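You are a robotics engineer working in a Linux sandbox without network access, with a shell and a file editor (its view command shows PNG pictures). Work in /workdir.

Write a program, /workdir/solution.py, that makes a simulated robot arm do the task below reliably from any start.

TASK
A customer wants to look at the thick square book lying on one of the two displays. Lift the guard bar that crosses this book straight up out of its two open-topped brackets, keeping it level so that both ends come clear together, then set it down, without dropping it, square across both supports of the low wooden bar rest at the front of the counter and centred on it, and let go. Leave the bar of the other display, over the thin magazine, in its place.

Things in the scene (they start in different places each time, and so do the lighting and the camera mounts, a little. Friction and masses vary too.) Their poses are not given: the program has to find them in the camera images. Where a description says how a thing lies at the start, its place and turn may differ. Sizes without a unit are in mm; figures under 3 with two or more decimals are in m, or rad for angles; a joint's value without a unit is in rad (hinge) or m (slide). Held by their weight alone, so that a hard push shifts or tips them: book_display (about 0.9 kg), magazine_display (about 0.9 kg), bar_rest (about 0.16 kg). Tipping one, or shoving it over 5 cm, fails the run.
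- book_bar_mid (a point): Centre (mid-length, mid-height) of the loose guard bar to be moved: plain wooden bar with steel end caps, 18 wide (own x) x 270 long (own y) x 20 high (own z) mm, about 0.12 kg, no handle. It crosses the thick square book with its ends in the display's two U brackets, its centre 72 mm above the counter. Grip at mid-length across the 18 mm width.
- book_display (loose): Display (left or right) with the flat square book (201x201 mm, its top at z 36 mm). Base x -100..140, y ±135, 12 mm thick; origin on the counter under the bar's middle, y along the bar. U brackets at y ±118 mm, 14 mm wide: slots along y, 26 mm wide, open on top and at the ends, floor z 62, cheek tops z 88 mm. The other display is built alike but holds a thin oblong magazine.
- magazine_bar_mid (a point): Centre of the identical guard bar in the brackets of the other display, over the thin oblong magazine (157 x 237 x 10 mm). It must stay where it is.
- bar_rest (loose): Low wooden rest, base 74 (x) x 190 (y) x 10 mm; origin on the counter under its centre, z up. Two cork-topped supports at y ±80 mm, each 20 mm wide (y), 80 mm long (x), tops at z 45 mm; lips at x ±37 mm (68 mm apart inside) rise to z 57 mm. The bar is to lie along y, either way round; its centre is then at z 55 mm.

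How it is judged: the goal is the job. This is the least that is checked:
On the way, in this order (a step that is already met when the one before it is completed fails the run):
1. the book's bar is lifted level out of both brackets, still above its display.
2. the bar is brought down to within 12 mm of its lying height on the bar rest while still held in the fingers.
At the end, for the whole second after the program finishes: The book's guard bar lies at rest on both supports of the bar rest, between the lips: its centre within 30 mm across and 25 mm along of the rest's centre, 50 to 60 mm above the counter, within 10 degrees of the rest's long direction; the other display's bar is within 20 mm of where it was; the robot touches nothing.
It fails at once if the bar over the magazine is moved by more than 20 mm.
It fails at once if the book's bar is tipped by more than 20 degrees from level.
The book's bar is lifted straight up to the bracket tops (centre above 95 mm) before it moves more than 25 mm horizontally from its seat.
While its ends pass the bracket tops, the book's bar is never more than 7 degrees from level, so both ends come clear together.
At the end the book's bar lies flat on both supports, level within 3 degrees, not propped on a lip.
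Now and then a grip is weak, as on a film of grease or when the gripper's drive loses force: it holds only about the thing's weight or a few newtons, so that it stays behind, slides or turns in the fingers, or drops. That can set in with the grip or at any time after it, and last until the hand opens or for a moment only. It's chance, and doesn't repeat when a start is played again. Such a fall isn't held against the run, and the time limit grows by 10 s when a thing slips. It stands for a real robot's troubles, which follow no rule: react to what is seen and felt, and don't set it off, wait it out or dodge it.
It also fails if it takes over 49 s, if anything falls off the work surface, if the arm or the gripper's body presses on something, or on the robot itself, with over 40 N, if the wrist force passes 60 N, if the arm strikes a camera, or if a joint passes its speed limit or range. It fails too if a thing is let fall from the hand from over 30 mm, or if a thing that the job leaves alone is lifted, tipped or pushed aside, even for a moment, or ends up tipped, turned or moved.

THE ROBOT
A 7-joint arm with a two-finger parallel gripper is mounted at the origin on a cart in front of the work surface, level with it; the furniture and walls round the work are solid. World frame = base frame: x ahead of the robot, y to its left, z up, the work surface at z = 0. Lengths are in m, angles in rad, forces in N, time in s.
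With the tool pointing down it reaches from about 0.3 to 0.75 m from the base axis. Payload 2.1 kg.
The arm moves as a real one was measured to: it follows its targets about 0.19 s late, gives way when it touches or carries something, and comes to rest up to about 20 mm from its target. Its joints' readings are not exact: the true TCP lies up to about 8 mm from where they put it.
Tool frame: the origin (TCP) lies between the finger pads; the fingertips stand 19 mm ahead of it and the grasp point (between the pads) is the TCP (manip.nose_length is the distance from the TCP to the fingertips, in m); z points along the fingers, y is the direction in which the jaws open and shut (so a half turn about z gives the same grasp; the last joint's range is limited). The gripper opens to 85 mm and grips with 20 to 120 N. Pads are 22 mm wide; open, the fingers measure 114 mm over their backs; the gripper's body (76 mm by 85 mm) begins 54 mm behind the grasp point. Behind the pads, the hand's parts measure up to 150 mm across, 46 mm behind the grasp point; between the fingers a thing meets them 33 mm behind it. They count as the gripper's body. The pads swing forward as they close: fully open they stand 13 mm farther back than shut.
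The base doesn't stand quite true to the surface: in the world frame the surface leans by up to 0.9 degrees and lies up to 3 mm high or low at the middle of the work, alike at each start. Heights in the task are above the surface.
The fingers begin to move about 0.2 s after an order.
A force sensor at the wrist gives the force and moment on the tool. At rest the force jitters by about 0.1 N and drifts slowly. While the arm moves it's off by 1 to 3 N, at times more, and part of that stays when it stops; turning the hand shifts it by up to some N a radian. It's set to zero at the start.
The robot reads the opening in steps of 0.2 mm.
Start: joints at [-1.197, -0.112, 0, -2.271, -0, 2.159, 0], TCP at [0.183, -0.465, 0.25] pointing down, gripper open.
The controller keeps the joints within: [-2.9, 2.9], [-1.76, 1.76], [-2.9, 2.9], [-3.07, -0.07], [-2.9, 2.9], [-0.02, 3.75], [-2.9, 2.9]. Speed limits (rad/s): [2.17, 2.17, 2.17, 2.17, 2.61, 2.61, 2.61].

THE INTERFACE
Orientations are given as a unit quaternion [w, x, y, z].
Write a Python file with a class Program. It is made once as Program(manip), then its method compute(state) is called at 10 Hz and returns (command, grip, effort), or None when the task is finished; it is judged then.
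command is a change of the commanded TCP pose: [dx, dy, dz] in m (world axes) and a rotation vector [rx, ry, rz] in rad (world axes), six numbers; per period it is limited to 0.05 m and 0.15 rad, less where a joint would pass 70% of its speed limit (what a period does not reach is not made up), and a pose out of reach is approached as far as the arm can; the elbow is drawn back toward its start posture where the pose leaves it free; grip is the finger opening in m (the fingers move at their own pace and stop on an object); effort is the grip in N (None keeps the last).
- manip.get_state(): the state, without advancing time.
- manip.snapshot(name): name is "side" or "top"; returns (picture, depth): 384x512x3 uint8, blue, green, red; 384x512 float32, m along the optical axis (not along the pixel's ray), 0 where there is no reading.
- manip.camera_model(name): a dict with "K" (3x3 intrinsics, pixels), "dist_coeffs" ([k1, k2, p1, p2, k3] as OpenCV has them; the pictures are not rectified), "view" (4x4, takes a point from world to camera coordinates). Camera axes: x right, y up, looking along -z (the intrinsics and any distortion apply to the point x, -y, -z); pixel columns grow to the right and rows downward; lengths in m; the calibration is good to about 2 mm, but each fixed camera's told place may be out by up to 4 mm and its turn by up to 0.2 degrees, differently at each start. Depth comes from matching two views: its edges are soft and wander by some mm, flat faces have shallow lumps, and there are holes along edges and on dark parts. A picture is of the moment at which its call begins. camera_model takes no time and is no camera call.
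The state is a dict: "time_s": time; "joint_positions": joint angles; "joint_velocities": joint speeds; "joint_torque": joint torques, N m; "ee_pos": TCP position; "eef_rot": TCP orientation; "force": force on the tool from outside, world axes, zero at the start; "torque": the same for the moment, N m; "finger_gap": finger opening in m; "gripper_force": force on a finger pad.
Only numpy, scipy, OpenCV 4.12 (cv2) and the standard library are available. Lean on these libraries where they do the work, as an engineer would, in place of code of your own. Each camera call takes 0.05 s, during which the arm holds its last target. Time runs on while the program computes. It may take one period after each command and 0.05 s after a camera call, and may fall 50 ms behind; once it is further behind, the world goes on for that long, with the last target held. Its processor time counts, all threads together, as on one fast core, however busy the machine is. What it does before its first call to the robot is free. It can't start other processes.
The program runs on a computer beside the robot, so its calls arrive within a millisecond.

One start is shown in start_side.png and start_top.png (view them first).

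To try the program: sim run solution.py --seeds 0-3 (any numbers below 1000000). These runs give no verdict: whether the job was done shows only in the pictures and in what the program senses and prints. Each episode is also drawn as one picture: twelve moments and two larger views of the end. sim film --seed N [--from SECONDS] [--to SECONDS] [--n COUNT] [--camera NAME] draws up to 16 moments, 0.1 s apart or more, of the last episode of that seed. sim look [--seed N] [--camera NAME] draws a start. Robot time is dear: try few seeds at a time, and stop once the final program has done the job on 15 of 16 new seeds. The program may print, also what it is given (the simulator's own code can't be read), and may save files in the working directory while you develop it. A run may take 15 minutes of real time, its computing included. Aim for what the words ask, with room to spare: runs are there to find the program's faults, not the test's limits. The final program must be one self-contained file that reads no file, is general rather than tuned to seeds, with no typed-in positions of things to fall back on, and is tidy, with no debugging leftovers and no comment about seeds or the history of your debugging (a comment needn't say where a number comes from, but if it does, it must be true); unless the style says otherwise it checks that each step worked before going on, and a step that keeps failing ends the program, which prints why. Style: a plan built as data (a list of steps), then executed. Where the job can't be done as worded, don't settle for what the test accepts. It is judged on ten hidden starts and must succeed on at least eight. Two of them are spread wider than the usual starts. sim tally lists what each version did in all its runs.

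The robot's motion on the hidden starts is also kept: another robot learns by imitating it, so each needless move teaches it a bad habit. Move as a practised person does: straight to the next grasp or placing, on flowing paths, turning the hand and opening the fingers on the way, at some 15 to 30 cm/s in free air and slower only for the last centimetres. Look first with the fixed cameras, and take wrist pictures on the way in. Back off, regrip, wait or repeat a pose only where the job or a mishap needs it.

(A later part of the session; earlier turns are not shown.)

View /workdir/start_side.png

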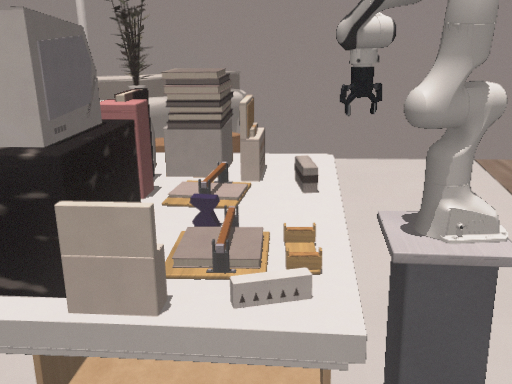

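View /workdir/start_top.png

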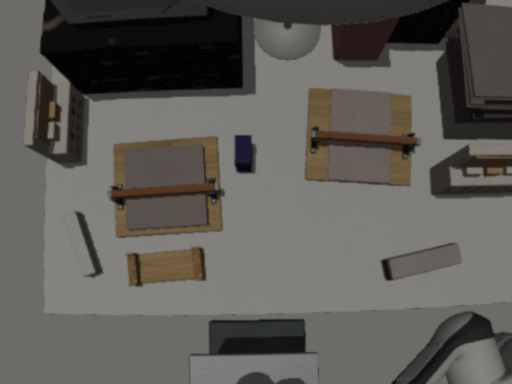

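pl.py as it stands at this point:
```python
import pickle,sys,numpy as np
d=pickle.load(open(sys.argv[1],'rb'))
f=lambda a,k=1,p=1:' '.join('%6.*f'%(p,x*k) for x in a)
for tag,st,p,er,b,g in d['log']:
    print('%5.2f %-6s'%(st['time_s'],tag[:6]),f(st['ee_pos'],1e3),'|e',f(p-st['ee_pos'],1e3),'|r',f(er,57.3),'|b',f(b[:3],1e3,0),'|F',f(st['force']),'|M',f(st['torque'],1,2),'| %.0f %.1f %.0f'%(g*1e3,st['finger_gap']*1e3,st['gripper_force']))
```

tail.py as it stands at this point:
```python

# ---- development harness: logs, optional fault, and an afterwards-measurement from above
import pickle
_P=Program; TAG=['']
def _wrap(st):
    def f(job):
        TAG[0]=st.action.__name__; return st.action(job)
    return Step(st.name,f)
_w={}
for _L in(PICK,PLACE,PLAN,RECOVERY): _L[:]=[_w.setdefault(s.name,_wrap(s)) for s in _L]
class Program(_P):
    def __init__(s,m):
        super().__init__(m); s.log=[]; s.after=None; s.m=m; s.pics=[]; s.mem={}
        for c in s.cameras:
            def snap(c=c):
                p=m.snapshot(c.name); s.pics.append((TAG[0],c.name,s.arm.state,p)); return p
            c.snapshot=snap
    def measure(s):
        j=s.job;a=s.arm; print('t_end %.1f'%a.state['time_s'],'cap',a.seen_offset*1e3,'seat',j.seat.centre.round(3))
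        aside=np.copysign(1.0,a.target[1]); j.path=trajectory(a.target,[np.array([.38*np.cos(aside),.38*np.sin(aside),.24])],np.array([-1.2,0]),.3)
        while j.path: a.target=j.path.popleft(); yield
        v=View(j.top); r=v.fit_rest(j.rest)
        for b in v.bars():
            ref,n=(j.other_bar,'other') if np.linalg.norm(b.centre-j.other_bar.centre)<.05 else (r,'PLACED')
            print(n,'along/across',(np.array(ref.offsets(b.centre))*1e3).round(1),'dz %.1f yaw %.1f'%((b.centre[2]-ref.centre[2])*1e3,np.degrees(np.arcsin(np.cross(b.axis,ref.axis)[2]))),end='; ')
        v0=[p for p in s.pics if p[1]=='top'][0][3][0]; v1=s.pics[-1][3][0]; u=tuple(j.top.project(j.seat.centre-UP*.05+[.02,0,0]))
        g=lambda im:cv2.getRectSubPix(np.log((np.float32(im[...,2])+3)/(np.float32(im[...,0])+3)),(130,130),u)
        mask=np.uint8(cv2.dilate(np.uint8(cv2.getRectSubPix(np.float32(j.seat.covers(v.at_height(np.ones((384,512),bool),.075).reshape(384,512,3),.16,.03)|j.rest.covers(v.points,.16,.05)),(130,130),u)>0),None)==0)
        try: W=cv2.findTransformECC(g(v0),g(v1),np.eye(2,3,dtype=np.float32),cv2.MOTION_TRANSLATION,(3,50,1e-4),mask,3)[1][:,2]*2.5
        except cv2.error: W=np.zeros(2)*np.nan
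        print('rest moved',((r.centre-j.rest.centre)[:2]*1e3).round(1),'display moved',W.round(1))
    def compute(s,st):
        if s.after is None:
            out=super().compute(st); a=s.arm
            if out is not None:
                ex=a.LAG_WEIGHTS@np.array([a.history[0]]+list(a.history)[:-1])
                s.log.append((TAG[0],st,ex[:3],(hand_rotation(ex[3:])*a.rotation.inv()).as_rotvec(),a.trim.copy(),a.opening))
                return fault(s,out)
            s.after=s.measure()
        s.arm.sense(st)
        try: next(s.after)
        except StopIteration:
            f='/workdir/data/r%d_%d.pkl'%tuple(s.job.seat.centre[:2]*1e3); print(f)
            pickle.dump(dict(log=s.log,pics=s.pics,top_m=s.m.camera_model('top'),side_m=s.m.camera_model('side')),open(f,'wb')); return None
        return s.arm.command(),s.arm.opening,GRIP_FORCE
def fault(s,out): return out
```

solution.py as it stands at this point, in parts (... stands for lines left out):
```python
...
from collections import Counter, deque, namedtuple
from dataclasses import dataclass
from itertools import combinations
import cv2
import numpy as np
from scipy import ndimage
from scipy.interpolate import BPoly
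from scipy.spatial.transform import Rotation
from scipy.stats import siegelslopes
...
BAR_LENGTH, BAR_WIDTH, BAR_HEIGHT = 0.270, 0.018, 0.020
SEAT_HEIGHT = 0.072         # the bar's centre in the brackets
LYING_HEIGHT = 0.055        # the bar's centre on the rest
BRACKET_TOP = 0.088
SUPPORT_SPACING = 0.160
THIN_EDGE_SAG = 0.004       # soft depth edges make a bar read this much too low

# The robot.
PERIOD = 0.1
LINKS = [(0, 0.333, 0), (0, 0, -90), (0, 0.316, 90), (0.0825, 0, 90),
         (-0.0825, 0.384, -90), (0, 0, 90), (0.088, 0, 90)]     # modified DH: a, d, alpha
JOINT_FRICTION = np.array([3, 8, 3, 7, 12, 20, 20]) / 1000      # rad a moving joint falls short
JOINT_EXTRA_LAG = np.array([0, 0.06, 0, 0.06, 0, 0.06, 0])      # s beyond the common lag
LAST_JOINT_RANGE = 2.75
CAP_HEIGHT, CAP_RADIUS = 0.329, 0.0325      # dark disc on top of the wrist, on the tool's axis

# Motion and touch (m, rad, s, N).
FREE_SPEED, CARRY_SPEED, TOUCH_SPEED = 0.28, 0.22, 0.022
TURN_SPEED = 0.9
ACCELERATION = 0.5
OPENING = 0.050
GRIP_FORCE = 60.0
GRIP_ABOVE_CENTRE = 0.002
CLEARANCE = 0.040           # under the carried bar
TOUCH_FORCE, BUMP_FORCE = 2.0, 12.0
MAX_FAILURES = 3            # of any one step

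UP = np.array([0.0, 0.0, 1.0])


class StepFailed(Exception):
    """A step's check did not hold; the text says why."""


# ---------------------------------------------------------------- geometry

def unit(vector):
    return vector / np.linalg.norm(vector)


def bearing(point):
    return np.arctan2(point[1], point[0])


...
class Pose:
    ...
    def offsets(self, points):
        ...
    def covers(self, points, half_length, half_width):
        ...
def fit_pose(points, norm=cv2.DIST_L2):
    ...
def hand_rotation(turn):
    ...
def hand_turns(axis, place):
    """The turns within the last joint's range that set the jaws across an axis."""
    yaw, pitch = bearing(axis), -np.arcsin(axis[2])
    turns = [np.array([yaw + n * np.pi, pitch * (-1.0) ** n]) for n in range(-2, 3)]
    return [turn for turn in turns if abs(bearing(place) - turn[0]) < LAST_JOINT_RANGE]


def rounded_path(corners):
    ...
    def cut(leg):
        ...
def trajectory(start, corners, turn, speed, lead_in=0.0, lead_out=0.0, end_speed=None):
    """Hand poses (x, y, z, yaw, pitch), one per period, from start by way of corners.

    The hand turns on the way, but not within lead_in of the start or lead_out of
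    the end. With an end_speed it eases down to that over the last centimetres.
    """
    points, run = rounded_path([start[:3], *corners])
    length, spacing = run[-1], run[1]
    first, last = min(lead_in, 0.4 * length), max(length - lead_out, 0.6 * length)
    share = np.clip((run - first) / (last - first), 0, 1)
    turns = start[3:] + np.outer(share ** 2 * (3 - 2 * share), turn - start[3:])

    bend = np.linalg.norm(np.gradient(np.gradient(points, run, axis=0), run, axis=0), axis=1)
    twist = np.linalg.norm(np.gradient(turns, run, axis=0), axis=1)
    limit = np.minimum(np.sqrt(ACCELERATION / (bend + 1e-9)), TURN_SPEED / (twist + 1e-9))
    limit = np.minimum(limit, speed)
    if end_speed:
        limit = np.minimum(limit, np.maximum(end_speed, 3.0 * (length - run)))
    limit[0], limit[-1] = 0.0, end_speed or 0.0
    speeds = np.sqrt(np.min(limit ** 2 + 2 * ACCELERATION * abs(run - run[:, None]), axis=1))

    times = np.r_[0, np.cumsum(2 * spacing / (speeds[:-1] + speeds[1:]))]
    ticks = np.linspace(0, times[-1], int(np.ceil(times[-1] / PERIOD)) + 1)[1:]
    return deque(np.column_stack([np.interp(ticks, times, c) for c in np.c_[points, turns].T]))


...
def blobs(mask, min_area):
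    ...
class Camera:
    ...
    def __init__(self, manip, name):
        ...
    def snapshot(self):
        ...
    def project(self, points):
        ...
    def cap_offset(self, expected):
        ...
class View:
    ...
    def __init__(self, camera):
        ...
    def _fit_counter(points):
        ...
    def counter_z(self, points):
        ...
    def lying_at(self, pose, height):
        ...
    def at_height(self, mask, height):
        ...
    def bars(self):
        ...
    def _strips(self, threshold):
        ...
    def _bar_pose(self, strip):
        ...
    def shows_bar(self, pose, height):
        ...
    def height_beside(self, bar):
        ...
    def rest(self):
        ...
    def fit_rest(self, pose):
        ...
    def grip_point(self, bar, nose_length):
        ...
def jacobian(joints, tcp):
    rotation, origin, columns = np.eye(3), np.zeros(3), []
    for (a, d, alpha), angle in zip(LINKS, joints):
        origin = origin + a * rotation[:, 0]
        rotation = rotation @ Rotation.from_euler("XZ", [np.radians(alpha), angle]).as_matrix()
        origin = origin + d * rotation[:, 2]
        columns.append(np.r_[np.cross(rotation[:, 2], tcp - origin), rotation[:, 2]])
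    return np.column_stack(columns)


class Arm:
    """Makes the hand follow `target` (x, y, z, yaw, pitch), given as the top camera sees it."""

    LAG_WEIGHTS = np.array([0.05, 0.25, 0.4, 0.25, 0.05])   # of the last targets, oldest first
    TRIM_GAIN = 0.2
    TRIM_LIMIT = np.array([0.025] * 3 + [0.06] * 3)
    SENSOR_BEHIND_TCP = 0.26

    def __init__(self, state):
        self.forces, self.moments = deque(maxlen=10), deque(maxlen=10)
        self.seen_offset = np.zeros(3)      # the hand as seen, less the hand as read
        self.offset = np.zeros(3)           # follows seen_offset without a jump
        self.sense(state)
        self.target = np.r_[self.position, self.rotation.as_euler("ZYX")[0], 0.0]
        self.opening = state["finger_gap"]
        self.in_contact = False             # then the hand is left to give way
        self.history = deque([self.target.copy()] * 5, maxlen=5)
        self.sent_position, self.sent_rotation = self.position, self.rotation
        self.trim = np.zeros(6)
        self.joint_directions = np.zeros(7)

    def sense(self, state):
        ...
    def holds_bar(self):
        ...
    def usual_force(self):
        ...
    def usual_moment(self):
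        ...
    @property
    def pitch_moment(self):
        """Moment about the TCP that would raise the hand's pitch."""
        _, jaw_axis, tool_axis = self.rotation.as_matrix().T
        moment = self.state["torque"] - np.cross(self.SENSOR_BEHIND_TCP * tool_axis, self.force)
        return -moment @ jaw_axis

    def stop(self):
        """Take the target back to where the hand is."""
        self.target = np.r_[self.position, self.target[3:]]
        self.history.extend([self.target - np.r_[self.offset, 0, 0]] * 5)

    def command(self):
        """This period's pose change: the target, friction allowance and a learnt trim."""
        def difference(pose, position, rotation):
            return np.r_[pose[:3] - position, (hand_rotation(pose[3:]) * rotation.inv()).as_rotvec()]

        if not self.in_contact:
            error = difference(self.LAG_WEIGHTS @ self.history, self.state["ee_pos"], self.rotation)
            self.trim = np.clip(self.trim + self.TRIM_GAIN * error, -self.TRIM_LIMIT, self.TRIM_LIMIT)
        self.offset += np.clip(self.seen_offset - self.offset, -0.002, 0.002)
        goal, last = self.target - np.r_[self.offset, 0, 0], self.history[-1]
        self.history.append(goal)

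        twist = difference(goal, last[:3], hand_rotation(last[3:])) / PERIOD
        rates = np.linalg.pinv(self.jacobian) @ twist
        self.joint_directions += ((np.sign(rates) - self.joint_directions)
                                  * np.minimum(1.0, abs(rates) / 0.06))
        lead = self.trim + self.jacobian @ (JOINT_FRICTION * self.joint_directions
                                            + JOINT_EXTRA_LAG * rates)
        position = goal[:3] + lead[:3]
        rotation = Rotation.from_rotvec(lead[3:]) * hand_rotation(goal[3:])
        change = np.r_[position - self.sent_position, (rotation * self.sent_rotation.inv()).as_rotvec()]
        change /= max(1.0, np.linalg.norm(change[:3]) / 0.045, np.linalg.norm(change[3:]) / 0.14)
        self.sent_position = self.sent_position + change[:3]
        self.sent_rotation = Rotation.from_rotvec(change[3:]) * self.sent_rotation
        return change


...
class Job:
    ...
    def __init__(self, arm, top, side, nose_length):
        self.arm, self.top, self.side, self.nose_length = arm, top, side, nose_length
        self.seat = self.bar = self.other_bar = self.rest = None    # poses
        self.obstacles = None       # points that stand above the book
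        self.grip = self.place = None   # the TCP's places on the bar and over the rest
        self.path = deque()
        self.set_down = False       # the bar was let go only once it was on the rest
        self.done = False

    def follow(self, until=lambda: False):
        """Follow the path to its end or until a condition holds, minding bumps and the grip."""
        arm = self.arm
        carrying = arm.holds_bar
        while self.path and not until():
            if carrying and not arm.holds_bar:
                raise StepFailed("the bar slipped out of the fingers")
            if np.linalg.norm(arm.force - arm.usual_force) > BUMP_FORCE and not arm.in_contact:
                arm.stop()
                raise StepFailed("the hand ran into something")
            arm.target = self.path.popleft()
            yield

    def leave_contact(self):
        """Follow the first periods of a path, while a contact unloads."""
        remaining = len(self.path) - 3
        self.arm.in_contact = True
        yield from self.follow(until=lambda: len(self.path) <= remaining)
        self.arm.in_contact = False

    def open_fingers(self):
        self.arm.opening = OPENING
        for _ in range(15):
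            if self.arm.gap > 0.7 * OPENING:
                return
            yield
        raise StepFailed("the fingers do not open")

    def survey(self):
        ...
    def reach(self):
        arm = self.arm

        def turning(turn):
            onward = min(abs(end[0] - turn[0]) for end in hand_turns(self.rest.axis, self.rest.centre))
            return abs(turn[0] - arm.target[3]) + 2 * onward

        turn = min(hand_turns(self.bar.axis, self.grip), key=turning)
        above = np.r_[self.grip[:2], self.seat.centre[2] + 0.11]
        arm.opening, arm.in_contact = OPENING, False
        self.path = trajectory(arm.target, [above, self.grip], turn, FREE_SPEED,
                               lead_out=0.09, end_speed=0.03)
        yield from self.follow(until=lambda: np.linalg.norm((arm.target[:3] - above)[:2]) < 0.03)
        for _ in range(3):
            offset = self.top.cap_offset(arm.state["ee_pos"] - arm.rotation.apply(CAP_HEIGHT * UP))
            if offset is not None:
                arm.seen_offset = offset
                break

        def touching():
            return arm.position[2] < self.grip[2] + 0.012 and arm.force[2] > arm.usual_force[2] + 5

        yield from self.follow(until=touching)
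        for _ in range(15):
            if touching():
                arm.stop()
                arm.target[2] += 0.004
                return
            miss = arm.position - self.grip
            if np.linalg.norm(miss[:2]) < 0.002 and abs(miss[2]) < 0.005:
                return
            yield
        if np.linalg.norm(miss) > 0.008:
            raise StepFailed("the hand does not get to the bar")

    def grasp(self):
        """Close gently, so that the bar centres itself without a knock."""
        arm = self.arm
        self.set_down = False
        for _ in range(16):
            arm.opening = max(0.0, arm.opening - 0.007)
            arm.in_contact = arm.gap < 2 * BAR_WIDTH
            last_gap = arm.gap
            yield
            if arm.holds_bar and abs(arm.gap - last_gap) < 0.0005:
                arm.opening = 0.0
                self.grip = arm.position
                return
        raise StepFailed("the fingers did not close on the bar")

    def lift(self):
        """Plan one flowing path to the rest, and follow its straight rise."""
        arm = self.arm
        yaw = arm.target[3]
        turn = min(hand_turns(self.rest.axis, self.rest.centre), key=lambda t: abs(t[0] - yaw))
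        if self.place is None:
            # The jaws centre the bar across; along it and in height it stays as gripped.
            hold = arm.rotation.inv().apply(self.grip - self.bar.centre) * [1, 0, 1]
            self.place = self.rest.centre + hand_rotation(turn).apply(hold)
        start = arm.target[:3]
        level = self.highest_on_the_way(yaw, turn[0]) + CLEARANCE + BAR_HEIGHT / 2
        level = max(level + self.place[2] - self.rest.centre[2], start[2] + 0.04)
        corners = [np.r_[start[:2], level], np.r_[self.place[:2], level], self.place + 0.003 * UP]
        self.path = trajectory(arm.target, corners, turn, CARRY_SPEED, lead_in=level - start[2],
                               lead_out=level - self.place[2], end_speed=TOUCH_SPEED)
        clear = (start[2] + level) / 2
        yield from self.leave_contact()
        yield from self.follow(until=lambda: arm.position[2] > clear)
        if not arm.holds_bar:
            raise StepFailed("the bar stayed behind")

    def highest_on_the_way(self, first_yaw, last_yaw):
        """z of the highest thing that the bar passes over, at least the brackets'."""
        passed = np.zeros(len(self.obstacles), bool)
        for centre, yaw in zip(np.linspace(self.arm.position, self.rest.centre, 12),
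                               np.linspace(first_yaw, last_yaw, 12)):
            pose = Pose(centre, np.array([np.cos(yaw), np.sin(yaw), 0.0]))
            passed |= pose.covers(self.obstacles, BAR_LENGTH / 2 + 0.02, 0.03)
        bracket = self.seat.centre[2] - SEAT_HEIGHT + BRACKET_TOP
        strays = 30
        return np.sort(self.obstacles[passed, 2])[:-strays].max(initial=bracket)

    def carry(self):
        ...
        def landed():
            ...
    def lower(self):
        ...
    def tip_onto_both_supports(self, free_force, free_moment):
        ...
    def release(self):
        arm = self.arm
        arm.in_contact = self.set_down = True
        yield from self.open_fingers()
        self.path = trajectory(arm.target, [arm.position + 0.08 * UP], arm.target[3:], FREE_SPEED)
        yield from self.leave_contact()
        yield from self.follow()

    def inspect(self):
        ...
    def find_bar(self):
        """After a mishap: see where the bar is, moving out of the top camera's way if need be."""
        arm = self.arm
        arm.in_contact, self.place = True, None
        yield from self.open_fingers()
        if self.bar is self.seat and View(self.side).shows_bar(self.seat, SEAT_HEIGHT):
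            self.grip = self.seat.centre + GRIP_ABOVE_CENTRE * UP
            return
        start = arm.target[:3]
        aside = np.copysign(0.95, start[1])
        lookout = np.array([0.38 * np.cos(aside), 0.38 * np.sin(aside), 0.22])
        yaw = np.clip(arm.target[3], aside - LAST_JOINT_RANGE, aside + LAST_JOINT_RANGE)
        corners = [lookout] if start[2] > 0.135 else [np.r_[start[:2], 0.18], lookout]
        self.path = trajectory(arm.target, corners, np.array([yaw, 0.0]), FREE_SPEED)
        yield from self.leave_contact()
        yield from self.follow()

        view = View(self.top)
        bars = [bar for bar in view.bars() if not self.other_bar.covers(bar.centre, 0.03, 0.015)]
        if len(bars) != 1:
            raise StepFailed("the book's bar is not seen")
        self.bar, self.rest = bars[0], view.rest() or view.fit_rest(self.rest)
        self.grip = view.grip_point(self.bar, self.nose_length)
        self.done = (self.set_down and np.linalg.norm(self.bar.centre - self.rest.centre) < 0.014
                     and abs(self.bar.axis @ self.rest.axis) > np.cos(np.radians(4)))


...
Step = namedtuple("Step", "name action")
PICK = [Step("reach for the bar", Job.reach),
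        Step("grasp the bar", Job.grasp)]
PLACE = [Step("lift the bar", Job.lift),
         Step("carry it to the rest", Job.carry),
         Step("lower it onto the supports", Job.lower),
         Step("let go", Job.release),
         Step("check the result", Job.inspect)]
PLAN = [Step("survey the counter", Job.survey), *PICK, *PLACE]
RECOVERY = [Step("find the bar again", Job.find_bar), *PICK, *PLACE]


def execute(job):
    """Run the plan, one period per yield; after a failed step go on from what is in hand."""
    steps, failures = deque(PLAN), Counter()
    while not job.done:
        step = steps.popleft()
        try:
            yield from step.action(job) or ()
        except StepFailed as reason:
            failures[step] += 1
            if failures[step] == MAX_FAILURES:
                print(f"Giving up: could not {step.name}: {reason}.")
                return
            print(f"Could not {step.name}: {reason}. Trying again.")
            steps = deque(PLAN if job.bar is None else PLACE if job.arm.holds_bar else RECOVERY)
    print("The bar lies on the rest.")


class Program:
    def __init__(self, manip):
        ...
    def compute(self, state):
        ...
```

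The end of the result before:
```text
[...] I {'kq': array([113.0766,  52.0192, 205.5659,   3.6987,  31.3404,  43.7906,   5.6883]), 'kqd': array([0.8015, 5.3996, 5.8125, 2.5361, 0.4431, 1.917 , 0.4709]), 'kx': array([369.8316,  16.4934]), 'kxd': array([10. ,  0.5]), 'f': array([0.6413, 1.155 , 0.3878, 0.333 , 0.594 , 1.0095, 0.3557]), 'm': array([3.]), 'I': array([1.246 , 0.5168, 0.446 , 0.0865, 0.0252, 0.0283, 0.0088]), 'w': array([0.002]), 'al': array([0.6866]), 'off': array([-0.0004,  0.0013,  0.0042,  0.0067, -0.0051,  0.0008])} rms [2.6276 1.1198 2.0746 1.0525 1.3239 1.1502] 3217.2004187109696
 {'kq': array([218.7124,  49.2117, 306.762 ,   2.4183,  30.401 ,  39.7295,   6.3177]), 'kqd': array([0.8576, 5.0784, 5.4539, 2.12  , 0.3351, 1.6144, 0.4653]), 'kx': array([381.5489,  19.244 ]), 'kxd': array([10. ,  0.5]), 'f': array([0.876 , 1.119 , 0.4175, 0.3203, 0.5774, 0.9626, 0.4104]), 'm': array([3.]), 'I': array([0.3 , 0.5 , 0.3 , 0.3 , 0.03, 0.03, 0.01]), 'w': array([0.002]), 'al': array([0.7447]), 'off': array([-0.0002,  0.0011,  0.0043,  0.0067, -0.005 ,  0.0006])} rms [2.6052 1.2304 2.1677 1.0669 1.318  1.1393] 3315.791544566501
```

```bash
cd /workdir; python3 - <<'E'
s=open('solution.py').read()
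def R(a,b):
    global s
    assert s.count(a)==1,a
    s=s.replace(a,b)
def B(a,z,b):
    global s
    i=s.index(a);j=s.index(z,i); s=s[:i]+b+s[j:]
B("JOINT_FRICTION =","LAST_JOINT",'''# A spring-and-friction model of how the arm trails its targets, fitted to logged motion.
JOINT_STIFFNESS = np.diag([200, 49, 300, 2.4, 30, 40, 6.3])
TOOL_STIFFNESS = np.diag([380.0] * 3 + [19.0] * 3)
JOINT_DAMPING = np.array([0.9, 5.1, 5.4, 2.1, 0.3, 1.6, 0.47])
JOINT_FRICTION = np.array([0.7, 1.05, 0.4, 0.3, 0.5, 0.9, 0.35])
''')
R("MAX_FAILURES = 3","MAX_FAILURES = 4")
R("ACCELERATION = 0.5\nOPENING = 0.050","ACCELERATION = 0.45\nEASING = 2.2                # speed per distance from a grasp or placing\nOPENING = 0.048")
R('''says why."""

''','''says why."""


class WeakGrip(StepFailed):
    """The grip gave way at once; the bar lies between the reopened fingers."""

''')
R('''    the end. With an end_speed it eases down to that over the last centimetres.
''','''    the end. With a lead_in it starts gently; with an end_speed it eases down to that.
''')
R('''    if end_speed:
        limit = np.minimum(limit, np.maximum(end_speed, 3.0 * (length - run)))''','''    if lead_in:
        limit = np.minimum(limit, 0.04 + EASING * run)
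    if end_speed:
        limit = np.minimum(limit, np.hypot(end_speed, EASING * (length - run)))''')
B("    LAG_WEIGHTS =","    TRIM_LIMIT",'''    LAG_WEIGHTS = np.array([0.1, 0.55, 0.35, 0.0])      # of the last targets, oldest first
    TRIM_GAIN = 0.25            # at rest; less at speed, where errors pass by themselves
''')
R("* 5, maxlen=5)","* 4, maxlen=4)"); R("0, 0]] * 5)","0, 0]] * 4)")
R("            self.trim = np.clip(self.trim + self.TRIM_GAIN * error,","            gain = self.TRIM_GAIN / (1 + self.velocity @ self.velocity / 0.14 ** 2)\n            self.trim = np.clip(self.trim + gain * error,")
R("abs(rates) / 0.06","abs(rates) / 0.04")
B("        lead = self.trim +","        position = goal",'''        drag = JOINT_FRICTION * self.joint_directions + JOINT_DAMPING * rates
        stiffness = JOINT_STIFFNESS + self.jacobian.T @ TOOL_STIFFNESS @ self.jacobian
        lead = self.trim + self.jacobian @ np.linalg.solve(stiffness, drag)
''')
R("the target, friction allowance and a learnt trim","the target, the model's lead and a learnt trim")
B("    def follow(","    def open_fingers",'''    def set_off(self, *route, **style):
        """Plan a path from the present target; the arguments are trajectory()'s."""
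        self.path = trajectory(self.arm.target, *route, **style)
        self.unloading = 3

    def follow(self, until=lambda: False):
        """Follow the path to its end or until a condition holds, minding bumps and the grip."""
        arm = self.arm
        while self.path and not until():
            if arm.opening == 0 and not arm.holds_bar:
                raise StepFailed("the bar slipped out of the fingers")
            arm.in_contact = self.unloading > 0
            self.unloading -= 1
            if np.linalg.norm(arm.force - arm.usual_force) > BUMP_FORCE and not arm.in_contact:
                arm.stop()
                raise StepFailed("the hand ran into something")
            arm.target = self.path.popleft()
            yield

''')
R("        self.path = deque()\n","        self.path = deque()\n        self.unloading = 0          # periods left in which a contact may outlast the start\n")
s=s.replace("        yield from self.leave_contact()\n","")
B("        above = np.r_[self.grip[:2]","        for _ in range(3):",'''        level = np.clip(arm.target[2], self.seat.centre[2] + 0.05, self.seat.centre[2] + 0.11)
        self.set_off([np.r_[self.grip[:2], level], self.grip], turn, FREE_SPEED,
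                     lead_out=level - self.grip[2], end_speed=0.03)
        yield from self.follow(until=lambda: np.linalg.norm((arm.target[:3] - self.grip)[:2]) < 0.01)
        arm.opening = OPENING
''')
R("        self.set_down = False\n        for _ in range(16)","        self.set_down, self.place = False, None\n        for _ in range(16)")
B("        start = arm.target[:3]\n        level = self.highest","    def highest_on",'''        start = arm.target.copy()
        level = self.highest_on_the_way(yaw, turn[0]) + CLEARANCE + BAR_HEIGHT / 2
        level = max(level + self.place[2] - self.rest.centre[2], start[2] + 0.04)
        corners = [np.r_[start[:2], level], np.r_[self.place[:2], level], self.place + 0.003 * UP]
        self.set_off(corners, turn, CARRY_SPEED, lead_in=level - start[2],
                     lead_out=level - self.place[2], end_speed=TOUCH_SPEED)

        def weak():
            return arm.state["gripper_force"] < GRIP_FORCE / 4

        yield from self.follow(until=lambda: weak() or arm.position[2] > self.grip[2] + 0.012)
        if weak() and arm.position[2] <= self.grip[2] + 0.012:
            arm.target, arm.in_contact = start, True
            arm.hold()
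            for _ in range(4):      # the hand comes back down
                yield
            yield from self.open_fingers()
            raise WeakGrip("the grip lost its force")
        yield from self.follow(until=lambda: arm.position[2] > (start[2] + level) / 2)

''')
B("    def stop(self)","    def command",'''    def hold(self):
        """Make the target one to rest at, however it was come by."""
        self.history.extend([self.target - np.r_[self.offset, 0, 0]] * 4)

    def stop(self):
        """Take the target back to where the hand is."""
        self.target = np.r_[self.position, self.target[3:]]
        self.hold()

''')
R('''        self.history.extend([self.target - np.r_[self.offset, 0, 0]] * 4)
''','''        self.history.extend([self.target - np.r_[self.offset, 0, 0]] * 4)
        self.joint_directions[:] = 0
''')
R("self.path = trajectory(arm.target, [arm.position + 0.08 * UP],","self.set_off([arm.target[:3] + 0.085 * UP],")
R("self.path = trajectory(arm.target, corners, np.array","self.set_off(corners, np.array")
R("arm.in_contact, self.place = True, None","arm.in_contact = True")
R('''            steps = deque(PLAN if job.bar is None else PLACE if job.arm.holds_bar else RECOVERY)
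''','''            steps = deque(steps_after(reason, job))
''')
B("PICK = [","PLACE =",'''REACH = [Step("reach for the bar", Job.reach)]
GRASP = [Step("grasp the bar", Job.grasp)]
''')
s=s.replace("*PICK,","*REACH, *GRASP,")
R('''def execute(job):
    """Run the plan, one period per yield; after a failed step go on from what is in hand."""''','''def steps_after(failure, job):
    if job.bar is None:
        return PLAN
    if isinstance(failure, WeakGrip):
        return GRASP + PLACE
    return PLACE if job.arm.holds_bar else RECOVERY


def execute(job):
    """Run the plan, one period per yield."""''')
open('solution.py','w').write(s)
t=open('tail.py').read()
t=t.replace("(PICK,","(REACH,GRASP,").replace("s.mem={}","s.mem={}; s.cmd=[]").replace("                return fault","                s.cmd.append(out[0])\n                return fault").replace("dict(log=s.log,","dict(log=s.log,cmd=s.cmd,")
open('tail.py','w').write(t)
E
cat solution.py tail.py > dev.py; sim run dev.py --seeds 9-10;  python3 pl.py data/r572_225.pkl | tr -s ' ' | tail -n +26
```

```text
seed 9: ran (13.06 s, 0.06 s of it while the program computed)
  peaks (forces smoothed over 0.04 s; joint_speed as a share of its limit): {'wrist_N': 7.9, 'joint_speed': 0.31}
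  printed:
    The bar lies on the rest.
    t_end 9.6 cap [4. 0. 0.] seat [ 0.563 -0.27   0.069]
    other along/across [-0.1 -0.1] dz -0.4 yaw 0.0; PLACED along/across [-3.5 -4.1] dz 0.2 yaw -0.1; rest moved [0.2 0.1] display moved [ 0. -0.]
    /workdir/data/r562_-269.pkl
seed 10: ran (15.76 s, 0.06 s of it while the program computed)
  peaks (forces smoothed over 0.04 s; joint_speed as a share of its limit): {'wrist_N': 6.83, 'joint_speed': 0.41}
  printed:
    Could not check the result: the side camera does not show the bar on the rest. Trying again.
    The bar lies on the rest.
    t_end 13.6 cap [1. 0. 0.] seat [0.572 0.225 0.071]
    other along/across [ 0.2 -0.1] dz -0.6 yaw 0.1; PLACED along/across [ 1.9 -4.9] dz 1.7 yaw -0.1; rest moved [ 0.  -0.2] display moved [-0.3  1.5]
    /workdir/data/r572_225.pkl
seed 9 drawn, picture: /workdir/pics/film_18_9.png
seed 10 drawn, picture: /workdir/pics/film_18_10.png
2 run
 2.61 reach 452.8 15.3 201.1 |e 3.1 3.8 -0.0 |r 0.3 -0.3 0.0 |b 2 1 1 |F 1.2 0.9 0.2 |M -0.01 -0.04 -0.02 | 85 85.5 0
 2.71 reach 466.5 38.8 199.1 |e 2.9 4.3 -0.2 |r 0.7 -0.4 -0.1 |b 2 1 1 |F 0.1 1.0 -0.0 |M 0.02 -0.07 -0.02 | 85 85.5 0
 2.81 reach 480.4 62.8 197.0 |e 2.6 4.3 -0.4 |r 0.7 -0.4 -0.1 |b 2 1 1 |F 0.2 2.1 -1.1 |M 0.02 -0.07 -0.02 | 85 85.5 0
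 2.91 reach 494.6 86.9 194.9 |e 1.9 4.1 -0.6 |r 0.7 -0.3 -0.2 |b 2 1 1 |F 0.3 1.8 -0.2 |M 0.03 -0.06 -0.01 | 85 85.5 0
 3.01 reach 509.4 111.7 192.7 |e 0.6 3.3 -0.7 |r 0.4 -0.1 -0.2 |b 2 1 1 |F 1.2 1.3 -0.6 |M -0.01 -0.06 -0.01 | 85 85.5 0
 3.11 reach 524.5 138.2 190.7 |e -0.9 0.8 -1.1 |r -0.1 0.1 -0.2 |b 2 1 1 |F -0.2 0.2 -1.0 |M 0.02 -0.07 -0.02 | 85 85.5 0
 3.21 reach 538.7 163.4 188.9 |e -1.9 -0.9 -2.3 |r -0.6 0.0 -0.2 |b 1 1 1 |F -0.3 0.3 0.4 |M 0.05 -0.07 -0.02 | 85 85.5 0
 3.31 reach 552.4 185.4 184.3 |e -3.5 -1.6 -2.9 |r -1.0 0.2 -0.1 |b 1 0 1 |F 0.9 1.9 0.1 |M 0.09 -0.21 -0.02 | 85 85.5 0
 3.41 reach 561.6 202.0 175.1 |e -3.3 -1.3 -1.2 |r -1.2 0.1 -0.1 |b 1 0 1 |F 1.0 1.4 0.8 |M 0.08 -0.14 -0.03 | 48 85.5 0
 3.56 reach 567.5 217.0 157.2 |e -2.4 -4.4 7.4 |r -0.9 -0.6 -0.0 |b 0 -1 2 |F 1.1 1.2 -1.5 |M 0.07 -0.10 -0.03 | 48 85.5 0
 3.66 reach 569.4 221.9 146.8 |e -0.4 -1.8 7.0 |r -0.8 -0.8 -0.0 |b 0 -1 3 |F 0.9 0.8 0.8 |M 0.04 -0.12 -0.02 | 48 85.5 0
 3.76 reach 570.5 224.2 136.4 |e 0.1 -0.1 4.9 |r -0.6 -0.6 -0.0 |b 0 -1 4 |F 1.7 0.2 2.1 |M 0.03 -0.07 -0.01 | 48 73.2 0
 3.86 reach 571.6 225.4 126.0 |e -0.4 -0.3 2.4 |r -0.4 -0.4 -0.0 |b 0 -1 5 |F 0.3 -0.3 0.6 |M 0.02 -0.09 -0.01 | 48 59.1 0
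 3.96 reach 571.8 225.7 115.9 |e -0.6 -0.6 1.4 |r -0.3 -0.3 -0.0 |b -0 -1 5 |F 0.5 1.0 0.0 |M 0.01 -0.07 -0.03 | 48 48.2 0
 4.06 reach 571.7 225.5 107.2 |e -0.5 -0.4 1.1 |r -0.2 -0.3 -0.0 |b -0 -1 6 |F 0.5 0.9 -0.8 |M 0.02 -0.06 -0.02 | 48 48.0 0
 4.16 reach 571.6 225.1 100.2 |e -0.4 0.1 0.7 |r -0.0 -0.2 -0.1 |b -0 -1 6 |F 0.3 1.3 0.1 |M 0.03 -0.08 -0.02 | 48 48.0 0
 4.26 reach 571.7 224.6 94.7 |e -0.5 0.5 0.2 |r 0.2 -0.1 -0.1 |b -0 -1 6 |F -0.2 1.3 0.4 |M 0.03 -0.08 -0.03 | 48 48.0 0
 4.36 reach 571.7 224.2 90.3 |e -0.6 1.0 -0.5 |r 0.4 0.1 -0.1 |b -0 -1 6 |F -0.1 0.4 -0.5 |M 0.02 -0.05 -0.02 | 48 48.0 0
 4.46 reach 571.9 223.8 86.6 |e -0.7 1.4 -1.1 |r 0.6 0.3 -0.2 |b -1 -1 6 |F 0.1 -0.2 0.2 |M 0.04 -0.05 -0.01 | 48 48.0 0
 4.56 reach 572.0 223.4 83.4 |e -0.8 1.8 -1.5 |r 0.8 0.4 -0.3 |b -1 -0 6 |F 0.3 0.4 0.3 |M 0.05 -0.05 -0.03 | 48 48.0 0
 4.66 reach 572.1 223.0 80.2 |e -0.9 2.2 -1.7 |r 0.9 0.5 -0.3 |b -1 0 5 |F -0.0 0.4 0.1 |M 0.05 -0.05 -0.03 | 48 48.0 0
 4.76 reach 572.0 223.1 77.1 |e -0.8 2.1 -1.7 |r 0.9 0.6 -0.2 |b -1 1 5 |F 0.1 0.9 -0.2 |M 0.04 -0.06 -0.02 | 48 48.0 0
 4.86 grasp 571.5 223.5 74.7 |e -0.3 1.7 -1.2 |r 0.8 0.5 0.2 |b -1 1 5 |F 0.5 0.8 0.0 |M 0.03 -0.06 -0.02 | 41 48.0 0
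 4.96 grasp 571.0 224.1 73.7 |e 0.2 1.0 -0.2 |r 0.7 0.3 0.6 |b -1 1 5 |F 0.5 0.7 -0.1 |M 0.03 -0.05 -0.01 | 34 48.0 0
 5.06 grasp 570.7 224.9 73.2 |e 0.4 0.3 0.3 |r 0.5 0.3 1.0 |b -1 1 5 |F 0.5 0.4 -0.0 |M 0.04 -0.06 -0.04 | 27 48.0 0
 5.16 grasp 570.5 225.5 72.8 |e 0.7 -0.3 0.7 |r 0.4 0.2 1.3 |b -1 1 5 |F -0.2 0.7 0.1 |M 0.04 -0.05 -0.02 | 20 41.1 0
 5.26 grasp 570.3 225.9 72.3 |e 0.9 -0.7 1.2 |r 0.3 0.1 1.4 |b -1 1 5 |F 0.2 0.7 0.0 |M 0.03 -0.05 -0.03 | 13 34.0 0
 5.36 grasp 570.4 225.9 71.9 |e 0.8 -0.7 1.6 |r 0.1 0.1 1.2 |b -1 1 5 |F 0.5 0.7 -0.1 |M 0.02 -0.07 -0.03 | 6 27.0 0
 5.46 grasp 571.8 225.4 71.9 |e -0.6 -0.3 1.6 |r 0.0 0.3 1.1 |b -1 1 5 |F 1.0 0.8 -0.1 |M 0.07 -0.22 -0.02 | 0 20.1 0
 5.56 grasp 572.7 225.2 72.0 |e -1.5 -0.0 1.4 |r -0.1 0.4 1.0 |b -1 1 5 |F 0.1 0.3 4.0 |M -0.17 -0.06 0.01 | 0 17.2 59
 5.66 lift 572.7 225.2 72.0 |e -1.5 -0.0 1.4 |r -0.1 0.4 1.0 |b -1 1 5 |F 0.7 0.5 3.0 |M -0.13 -0.21 -0.00 | 0 17.2 59
 5.76 lift 572.7 225.2 72.1 |e -1.5 -0.0 1.4 |r -0.0 0.4 1.0 |b -1 1 5 |F 1.1 0.7 1.4 |M -0.06 -0.34 0.03 | 0 17.2 59
 5.86 lift 572.5 225.6 72.4 |e -1.3 -0.5 1.8 |r -0.2 0.3 0.8 |b -1 1 5 |F 0.8 0.7 -1.3 |M -0.10 -0.12 0.01 | 0 17.2 59
 5.96 lift 572.2 226.5 74.4 |e -1.0 -1.3 3.1 |r -0.6 0.1 0.6 |b -1 1 6 |F 1.6 1.2 -2.2 |M -0.03 -0.40 -0.02 | 0 17.2 58
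 6.06 lift 572.4 226.2 78.8 |e -1.2 -1.1 4.1 |r -0.9 0.0 0.5 |b -1 1 7 |F 0.4 0.9 -1.4 |M -0.04 -0.25 -0.11 | 0 17.2 58
 6.16 lift 572.5 225.0 85.7 |e -1.3 0.2 4.0 |r -1.0 -0.1 0.3 |b -2 1 7 |F 0.8 -0.3 -2.4 |M -0.07 -0.29 -0.12 | 0 17.2 58
 6.26 lift 572.6 223.7 94.9 |e -1.4 1.5 3.2 |r -0.9 -0.1 0.1 |b -2 1 8 |F 1.9 -0.5 -2.3 |M -0.09 -0.39 -0.17 | 0 17.2 58
 6.36 lift 571.6 222.9 105.6 |e -0.5 2.0 2.1 |r -0.7 -0.1 -0.1 |b -2 1 8 |F 0.7 1.0 -2.8 |M -0.02 -0.05 -0.02 | 0 17.2 58
 6.46 carry 570.8 222.3 116.6 |e -0.2 0.6 -0.0 |r -0.5 -0.1 -0.3 |b -2 2 8 |F -0.3 0.8 0.0 |M 0.05 -0.06 -0.02 | 0 17.2 58
 6.56 carry 570.3 218.9 126.3 |e -1.4 -2.5 -2.5 |r -0.4 0.0 -0.5 |b -2 1 7 |F -0.4 1.8 -1.0 |M 0.14 -0.05 -0.03 | 0 17.2 58
 6.66 carry 567.8 209.7 132.9 |e -1.9 -5.1 -3.0 |r -0.4 0.2 -0.6 |b -2 1 7 |F 1.7 1.4 -1.9 |M 0.15 -0.13 -0.03 | 0 17.2 58
 6.76 carry 561.4 193.5 136.4 |e 0.1 -5.9 -2.1 |r -0.1 0.0 -0.7 |b -2 0 6 |F -0.3 1.5 -1.3 |M 0.13 -0.06 -0.03 | 0 17.2 58
 6.86 carry 554.6 172.4 138.4 |e 1.5 -5.2 -1.5 |r 0.0 -0.2 -0.7 |b -2 0 6 |F 0.3 1.4 0.5 |M 0.08 -0.06 -0.03 | 0 17.2 58
 6.96 carry 548.6 148.7 139.3 |e 2.0 -2.8 -1.4 |r 0.1 -0.3 -0.6 |b -2 0 6 |F 0.7 1.3 -0.5 |M 0.01 -0.06 -0.03 | 0 17.2 58
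 7.06 carry 542.9 124.9 139.2 |e 2.2 -0.2 -1.2 |r 0.1 -0.3 -0.5 |b -2 0 6 |F 2.3 0.4 -1.6 |M -0.01 -0.08 -0.02 | 0 17.2 58
 7.16 carry 537.3 102.2 138.7 |e 2.2 1.3 -0.7 |r 0.1 -0.4 -0.4 |b -2 0 6 |F 0.5 -0.2 -3.0 |M -0.01 -0.07 -0.03 | 0 17.2 58
 7.26 carry 531.8 80.7 138.2 |e 2.3 1.5 -0.2 |r 0.1 -0.4 -0.4 |b -2 1 6 |F 1.4 -1.3 -1.8 |M 0.02 -0.07 -0.02 | 0 17.2 58
 7.36 carry 526.2 59.9 137.9 |e 2.3 1.1 0.1 |r 0.1 -0.4 -0.4 |b -1 1 6 |F 0.5 0.2 -1.0 |M 0.01 -0.08 -0.03 | 0 17.2 58
 7.46 carry 520.8 39.2 137.8 |e 2.2 0.6 0.2 |r 0.1 -0.4 -0.4 |b -1 1 6 |F 0.5 1.9 -2.0 |M 0.01 -0.08 -0.04 | 0 17.2 58
 7.56 carry 515.4 18.4 137.9 |e 2.1 0.1 0.1 |r 0.1 -0.4 -0.3 |b -1 1 6 |F -0.1 0.7 -0.7 |M 0.01 -0.08 -0.03 | 0 17.2 58
 7.66 carry 510.1 -2.6 138.0 |e 1.9 -0.1 0.1 |r 0.1 -0.4 -0.3 |b -1 2 6 |F 1.3 -0.1 -1.5 |M 0.01 -0.07 -0.03 | 0 17.2 58
 7.76 carry 504.7 -23.6 138.1 |e 1.8 -0.3 -0.0 |r 0.0 -0.4 -0.3 |b -1 2 6 |F -0.1 0.2 -0.0 |M 0.02 -0.07 -0.02 | 0 17.2 58
 7.86 carry 499.3 -44.7 138.1 |e 1.7 -0.4 -0.0 |r 0.0 -0.4 -0.3 |b -0 2 6 |F 0.4 0.6 -0.3 |M 0.01 -0.07 -0.03 | 0 17.2 58
 7.96 carry 493.9 -65.7 138.1 |e 1.5 -0.6 -0.1 |r 0.0 -0.4 -0.2 |b -0 2 6 |F -0.3 -0.6 -0.8 |M 0.01 -0.08 -0.03 | 0 17.2 58
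 8.06 carry 488.5 -86.7 138.1 |e 1.4 -0.9 -0.0 |r -0.0 -0.4 -0.2 |b -0 2 6 |F -0.2 0.6 -1.8 |M 0.01 -0.09 -0.04 | 0 17.2 58
 8.16 carry 483.2 -107.7 138.0 |e 1.2 -1.1 0.0 |r -0.0 -0.4 -0.2 |b 0 2 6 |F -0.2 2.9 -1.5 |M -0.01 -0.06 -0.03 | 0 17.2 58
 8.26 carry 477.8 -128.6 137.6 |e 1.1 -1.5 -0.4 |r -0.1 -0.3 -0.2 |b 0 2 6 |F -0.5 1.1 0.1 |M -0.01 -0.09 -0.04 | 0 17.2 58
 8.36 carry 472.2 -148.7 136.9 |e 1.3 -2.2 -2.0 |r -0.1 -0.2 -0.2 |b 0 2 6 |F -0.5 1.3 0.2 |M -0.04 -0.04 -0.03 | 0 17.2 58
 8.46 carry 467.0 -167.1 133.2 |e 1.6 -2.7 -2.9 |r -0.1 -0.1 -0.1 |b 1 2 6 |F 0.4 -0.2 -1.2 |M -0.08 -0.02 -0.03 | 0 17.2 58
 8.56 carry 462.7 -181.7 126.3 |e 2.3 -2.0 -2.8 |r -0.1 -0.1 0.0 |b 1 2 5 |F -0.6 -0.2 -1.1 |M -0.13 -0.02 -0.04 | 0 17.2 58
 8.66 carry 460.1 -191.1 117.1 |e 2.6 -1.1 -1.9 |r -0.1 -0.1 0.1 |b 1 2 5 |F -0.5 -0.3 0.0 |M -0.09 -0.01 -0.02 | 0 17.2 58
 8.76 carry 459.2 -195.9 106.5 |e 2.5 -0.2 -0.9 |r 0.0 -0.1 0.2 |b 2 2 5 |F -0.2 0.0 -2.3 |M -0.06 -0.05 -0.02 | 0 17.2 58
 8.86 carry 459.2 -197.5 95.6 |e 2.3 0.4 -0.0 |r 0.2 -0.2 0.2 |b 2 2 5 |F -0.3 0.9 -2.3 |M -0.03 -0.06 -0.02 | 0 17.2 58
 8.96 carry 459.5 -197.0 85.9 |e 2.0 -0.0 1.3 |r 0.2 -0.3 0.2 |b 2 2 6 |F -0.5 0.7 -2.1 |M 0.01 -0.07 -0.02 | 0 17.2 58
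 9.06 carry 460.0 -196.0 78.3 |e 1.6 -1.1 2.2 |r 0.3 -0.4 0.1 |b 3 2 6 |F 0.5 0.7 -2.0 |M 0.03 -0.06 -0.02 | 0 17.2 58
 9.16 carry 460.3 -195.3 72.7 |e 1.2 -1.8 2.2 |r 0.2 -0.4 0.1 |b 3 2 7 |F 0.6 1.2 -1.0 |M 0.03 -0.07 -0.02 | 0 17.2 58
 9.26 carry 460.6 -195.2 68.9 |e 1.0 -1.9 1.5 |r 0.2 -0.3 0.0 |b 3 1 8 |F 0.3 0.2 -1.4 |M 0.03 -0.06 -0.03 | 0 17.2 58
 9.36 carry 460.7 -195.5 66.1 |e 0.8 -1.5 0.4 |r 0.2 -0.2 0.0 |b 3 1 8 |F 0.3 0.6 -1.4 |M 0.02 -0.05 -0.03 | 0 17.2 58
 9.46 carry 460.8 -196.1 64.0 |e 0.7 -1.0 -0.7 |r 0.1 -0.1 0.0 |b 4 0 8 |F 0.3 0.4 -1.6 |M 0.01 -0.06 -0.03 | 0 17.2 58
 9.56 carry 460.8 -196.6 62.1 |e 0.7 -0.4 -1.5 |r 0.1 -0.0 0.0 |b 4 0 7 |F 0.0 1.0 -1.4 |M 0.01 -0.06 -0.02 | 0 17.2 58
 9.66 lower 460.8 -197.0 60.2 |e 0.7 -0.0 -2.0 |r 0.0 0.0 0.0 |b 4 0 7 |F 0.3 1.1 -1.2 |M -0.00 -0.05 -0.03 | 0 17.2 58
 9.76 lower 460.8 -197.2 58.0 |e 0.7 0.1 -2.1 |r 0.0 0.1 0.0 |b 4 0 7 |F 0.3 0.6 -1.0 |M 0.01 -0.04 -0.03 | 0 17.2 58
 9.86 lower 460.7 -197.1 55.6 |e 0.8 0.1 -1.9 |r 0.0 0.1 0.0 |b 4 0 6 |F -0.2 0.9 -0.8 |M 0.01 -0.06 -0.02 | 0 17.2 58
 9.96 lower 460.7 -196.9 53.0 |e 0.9 -0.1 -1.5 |r -0.0 0.1 -0.0 |b 5 0 6 |F -0.0 0.7 -1.1 |M 0.02 -0.04 -0.03 | 0 17.2 58
10.06 lower 461.3 -197.1 52.3 |e 0.2 0.0 -3.0 |r 0.0 0.2 0.0 |b 5 0 6 |F -0.6 0.9 1.6 |M -0.13 0.18 -0.08 | 0 17.2 59
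10.16 releas 461.8 -197.2 52.2 |e -0.2 0.2 -5.2 |r 0.0 0.3 0.0 |b 5 0 6 |F -0.8 1.1 3.2 |M -0.14 0.28 -0.03 | 48 17.2 59
10.26 releas 462.0 -197.3 52.3 |e -0.5 0.2 -6.6 |r -0.0 0.4 0.0 |b 5 0 6 |F -0.6 0.8 3.0 |M -0.18 0.25 -0.03 | 48 17.2 59
10.36 releas 462.2 -197.3 52.3 |e -0.7 0.3 -6.6 |r -0.0 0.5 0.1 |b 5 0 6 |F -0.3 1.0 2.6 |M -0.23 0.23 -0.05 | 48 17.2 59
10.46 releas 462.0 -197.0 51.2 |e -0.5 -0.0 -5.6 |r -0.1 0.4 0.1 |b 5 0 6 |F 0.8 0.2 -0.2 |M -0.01 -0.06 -0.03 | 48 30.5 0
10.56 releas 461.7 -196.6 49.5 |e -0.2 -0.5 -3.8 |r -0.1 0.3 0.0 |b 5 0 6 |F 0.4 0.3 -0.0 |M -0.00 -0.03 -0.03 | 48 45.5 0
10.66 releas 461.5 -196.2 48.3 |e 0.1 -0.8 -2.6 |r -0.2 0.3 0.0 |b 5 0 6 |F 0.4 0.6 -0.3 |M 0.02 -0.01 -0.01 | 48 48.0 0
10.76 releas 462.1 -196.3 48.6 |e -0.5 -0.7 -2.2 |r -0.2 0.4 0.0 |b 5 0 6 |F -0.2 0.3 0.2 |M 0.01 -0.03 -0.02 | 48 48.0 0
10.86 releas 463.5 -196.8 50.9 |e -2.0 -0.2 -1.0 |r -0.1 0.6 0.0 |b 4 0 6 |F -0.1 0.7 -1.3 |M -0.01 -0.06 -0.02 | 48 48.0 0
10.96 releas 464.3 -196.6 56.8 |e -2.7 -0.4 0.9 |r -0.2 0.6 -0.1 |b 4 0 6 |F 1.0 1.4 -1.9 |M -0.01 -0.04 -0.03 | 48 48.0 0
11.06 releas 464.6 -195.9 67.8 |e -3.0 -1.2 1.9 |r -0.3 0.5 -0.3 |b 3 0 6 |F 0.1 0.5 -1.5 |M -0.02 -0.03 -0.04 | 48 48.0 0
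11.16 releas 464.8 -195.0 83.8 |e -3.3 -2.0 1.6 |r -0.4 0.4 -0.4 |b 3 -0 6 |F 0.3 0.6 -0.1 |M -0.01 -0.05 -0.03 | 48 48.0 0
11.26 releas 465.4 -194.3 102.4 |e -3.9 -2.8 -0.2 |r -0.4 0.5 -0.4 |b 2 -0 5 |F 1.3 0.8 -0.1 |M 0.00 -0.04 -0.02 | 48 48.0 0
11.36 releas 465.9 -193.9 118.9 |e -4.3 -3.1 -3.5 |r -0.3 0.7 -0.4 |b 2 -1 5 |F -0.1 0.1 1.3 |M -0.00 -0.03 -0.03 | 48 48.0 0
11.46 find_b 465.9 -194.0 130.2 |e -4.4 -3.0 -5.8 |r -0.3 0.8 -0.4 |b 2 -1 5 |F 0.5 1.2 0.6 |M 0.01 -0.04 -0.03 | 48 48.0 0
11.66 find_b 465.0 -195.3 135.9 |e -3.5 -1.8 -6.6 |r -0.1 0.7 -0.3 |b 2 -1 5 |F 0.3 1.0 -0.4 |M -0.01 0.01 -0.04 | 48 48.0 0
11.76 find_b 464.4 -195.5 135.8 |e -2.9 -1.5 -4.4 |r -0.2 0.6 -0.3 |b 2 -1 5 |F 0.3 0.8 -0.2 |M -0.02 -0.03 -0.02 | 48 48.0 0
11.86 find_b 464.1 -195.7 136.6 |e -2.6 -1.4 -1.8 |r -0.2 0.4 -0.3 |b 1 -1 4 |F -0.0 0.8 -0.4 |M 0.00 -0.03 -0.03 | 48 48.0 0
11.96 find_b 464.4 -195.9 141.2 |e -2.9 -1.1 1.1 |r -0.3 0.2 -0.3 |b 1 -1 4 |F 1.0 0.3 -1.1 |M -0.00 -0.03 -0.02 | 48 48.0 0
12.06 find_b 465.1 -196.3 149.9 |e -3.6 -0.7 2.3 |r -0.3 0.1 -0.3 |b 0 -1 5 |F 0.5 1.2 -0.7 |M -0.01 -0.07 -0.03 | 48 48.0 0
12.16 find_b 464.6 -197.2 159.6 |e -3.9 -0.2 1.1 |r -0.3 0.3 -0.3 |b -1 -1 5 |F 2.0 0.6 0.3 |M 0.02 -0.12 -0.04 | 48 48.0 0
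12.26 find_b 461.5 -199.6 168.8 |e -4.8 0.4 -1.3 |r -0.2 0.3 -0.0 |b -1 -1 4 |F 1.6 0.6 0.4 |M 0.03 -0.12 -0.02 | 48 48.0 0
12.36 find_b 454.5 -204.1 177.0 |e -6.5 0.8 -2.9 |r -0.1 0.4 0.3 |b -2 -1 4 |F 2.5 1.0 -0.4 |M 0.03 -0.14 -0.03 | 48 48.0 0
12.46 find_b 442.0 -210.3 183.7 |e -7.2 0.9 -3.5 |r -0.0 0.4 0.4 |b -3 -1 4 |F 0.2 1.3 0.1 |M 0.07 -0.15 -0.04 | 48 48.0 0
12.56 find_b 423.9 -218.9 189.3 |e -6.5 1.4 -3.7 |r 0.0 0.3 0.4 |b -3 -1 3 |F -0.4 0.6 0.2 |M 0.06 -0.12 -0.03 | 48 48.0 0
12.66 find_b 401.3 -229.8 194.3 |e -5.0 2.5 -3.9 |r 0.1 0.2 0.3 |b -3 -1 3 |F 1.7 0.2 -1.3 |M 0.04 -0.10 -0.02 | 48 48.0 0
12.76 find_b 375.8 -241.7 199.0 |e -3.2 3.5 -4.2 |r 0.1 0.2 0.4 |b -3 -1 3 |F 1.1 0.9 0.4 |M 0.02 -0.04 -0.03 | 48 48.0 0
12.86 find_b 350.0 -253.4 203.3 |e -1.2 4.1 -4.6 |r 0.1 0.2 0.4 |b -3 -0 3 |F 1.1 0.3 -0.3 |M 0.01 -0.02 -0.02 | 48 48.0 0
12.96 find_b 324.8 -264.3 207.3 |e 0.0 3.8 -4.7 |r 0.0 0.2 0.4 |b -3 -0 2 |F 1.4 0.7 1.5 |M 0.02 -0.01 -0.02 | 48 48.0 0
13.06 find_b 300.8 -274.5 211.1 |e 0.4 3.0 -4.6 |r 0.0 0.2 0.3 |b -3 0 2 |F 0.8 1.7 -0.4 |M -0.01 -0.01 -0.04 | 48 48.0 0
13.16 find_b 278.7 -283.9 214.6 |e 0.2 2.1 -4.3 |r -0.0 0.3 0.3 |b -3 0 2 |F -1.4 1.6 -1.0 |M -0.02 0.04 -0.05 | 48 48.0 0
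13.26 find_b 260.0 -292.0 217.5 |e 0.1 1.5 -4.1 |r -0.0 0.3 0.3 |b -2 1 1 |F 1.4 1.0 -0.6 |M -0.02 0.05 -0.05 | 48 48.0 0
13.36 find_b 245.2 -298.5 219.5 |e -0.4 0.9 -3.6 |r -0.1 0.4 0.3 |b -2 1 1 |F -0.5 1.0 0.7 |M -0.02 0.05 -0.05 | 48 48.0 0
13.46 find_b 234.4 -303.4 220.8 |e -1.1 0.5 -3.0 |r -0.1 0.3 0.3 |b -2 1 0 |F 0.3 0.1 0.3 |M -0.01 0.06 -0.04 | 48 48.0 0
```

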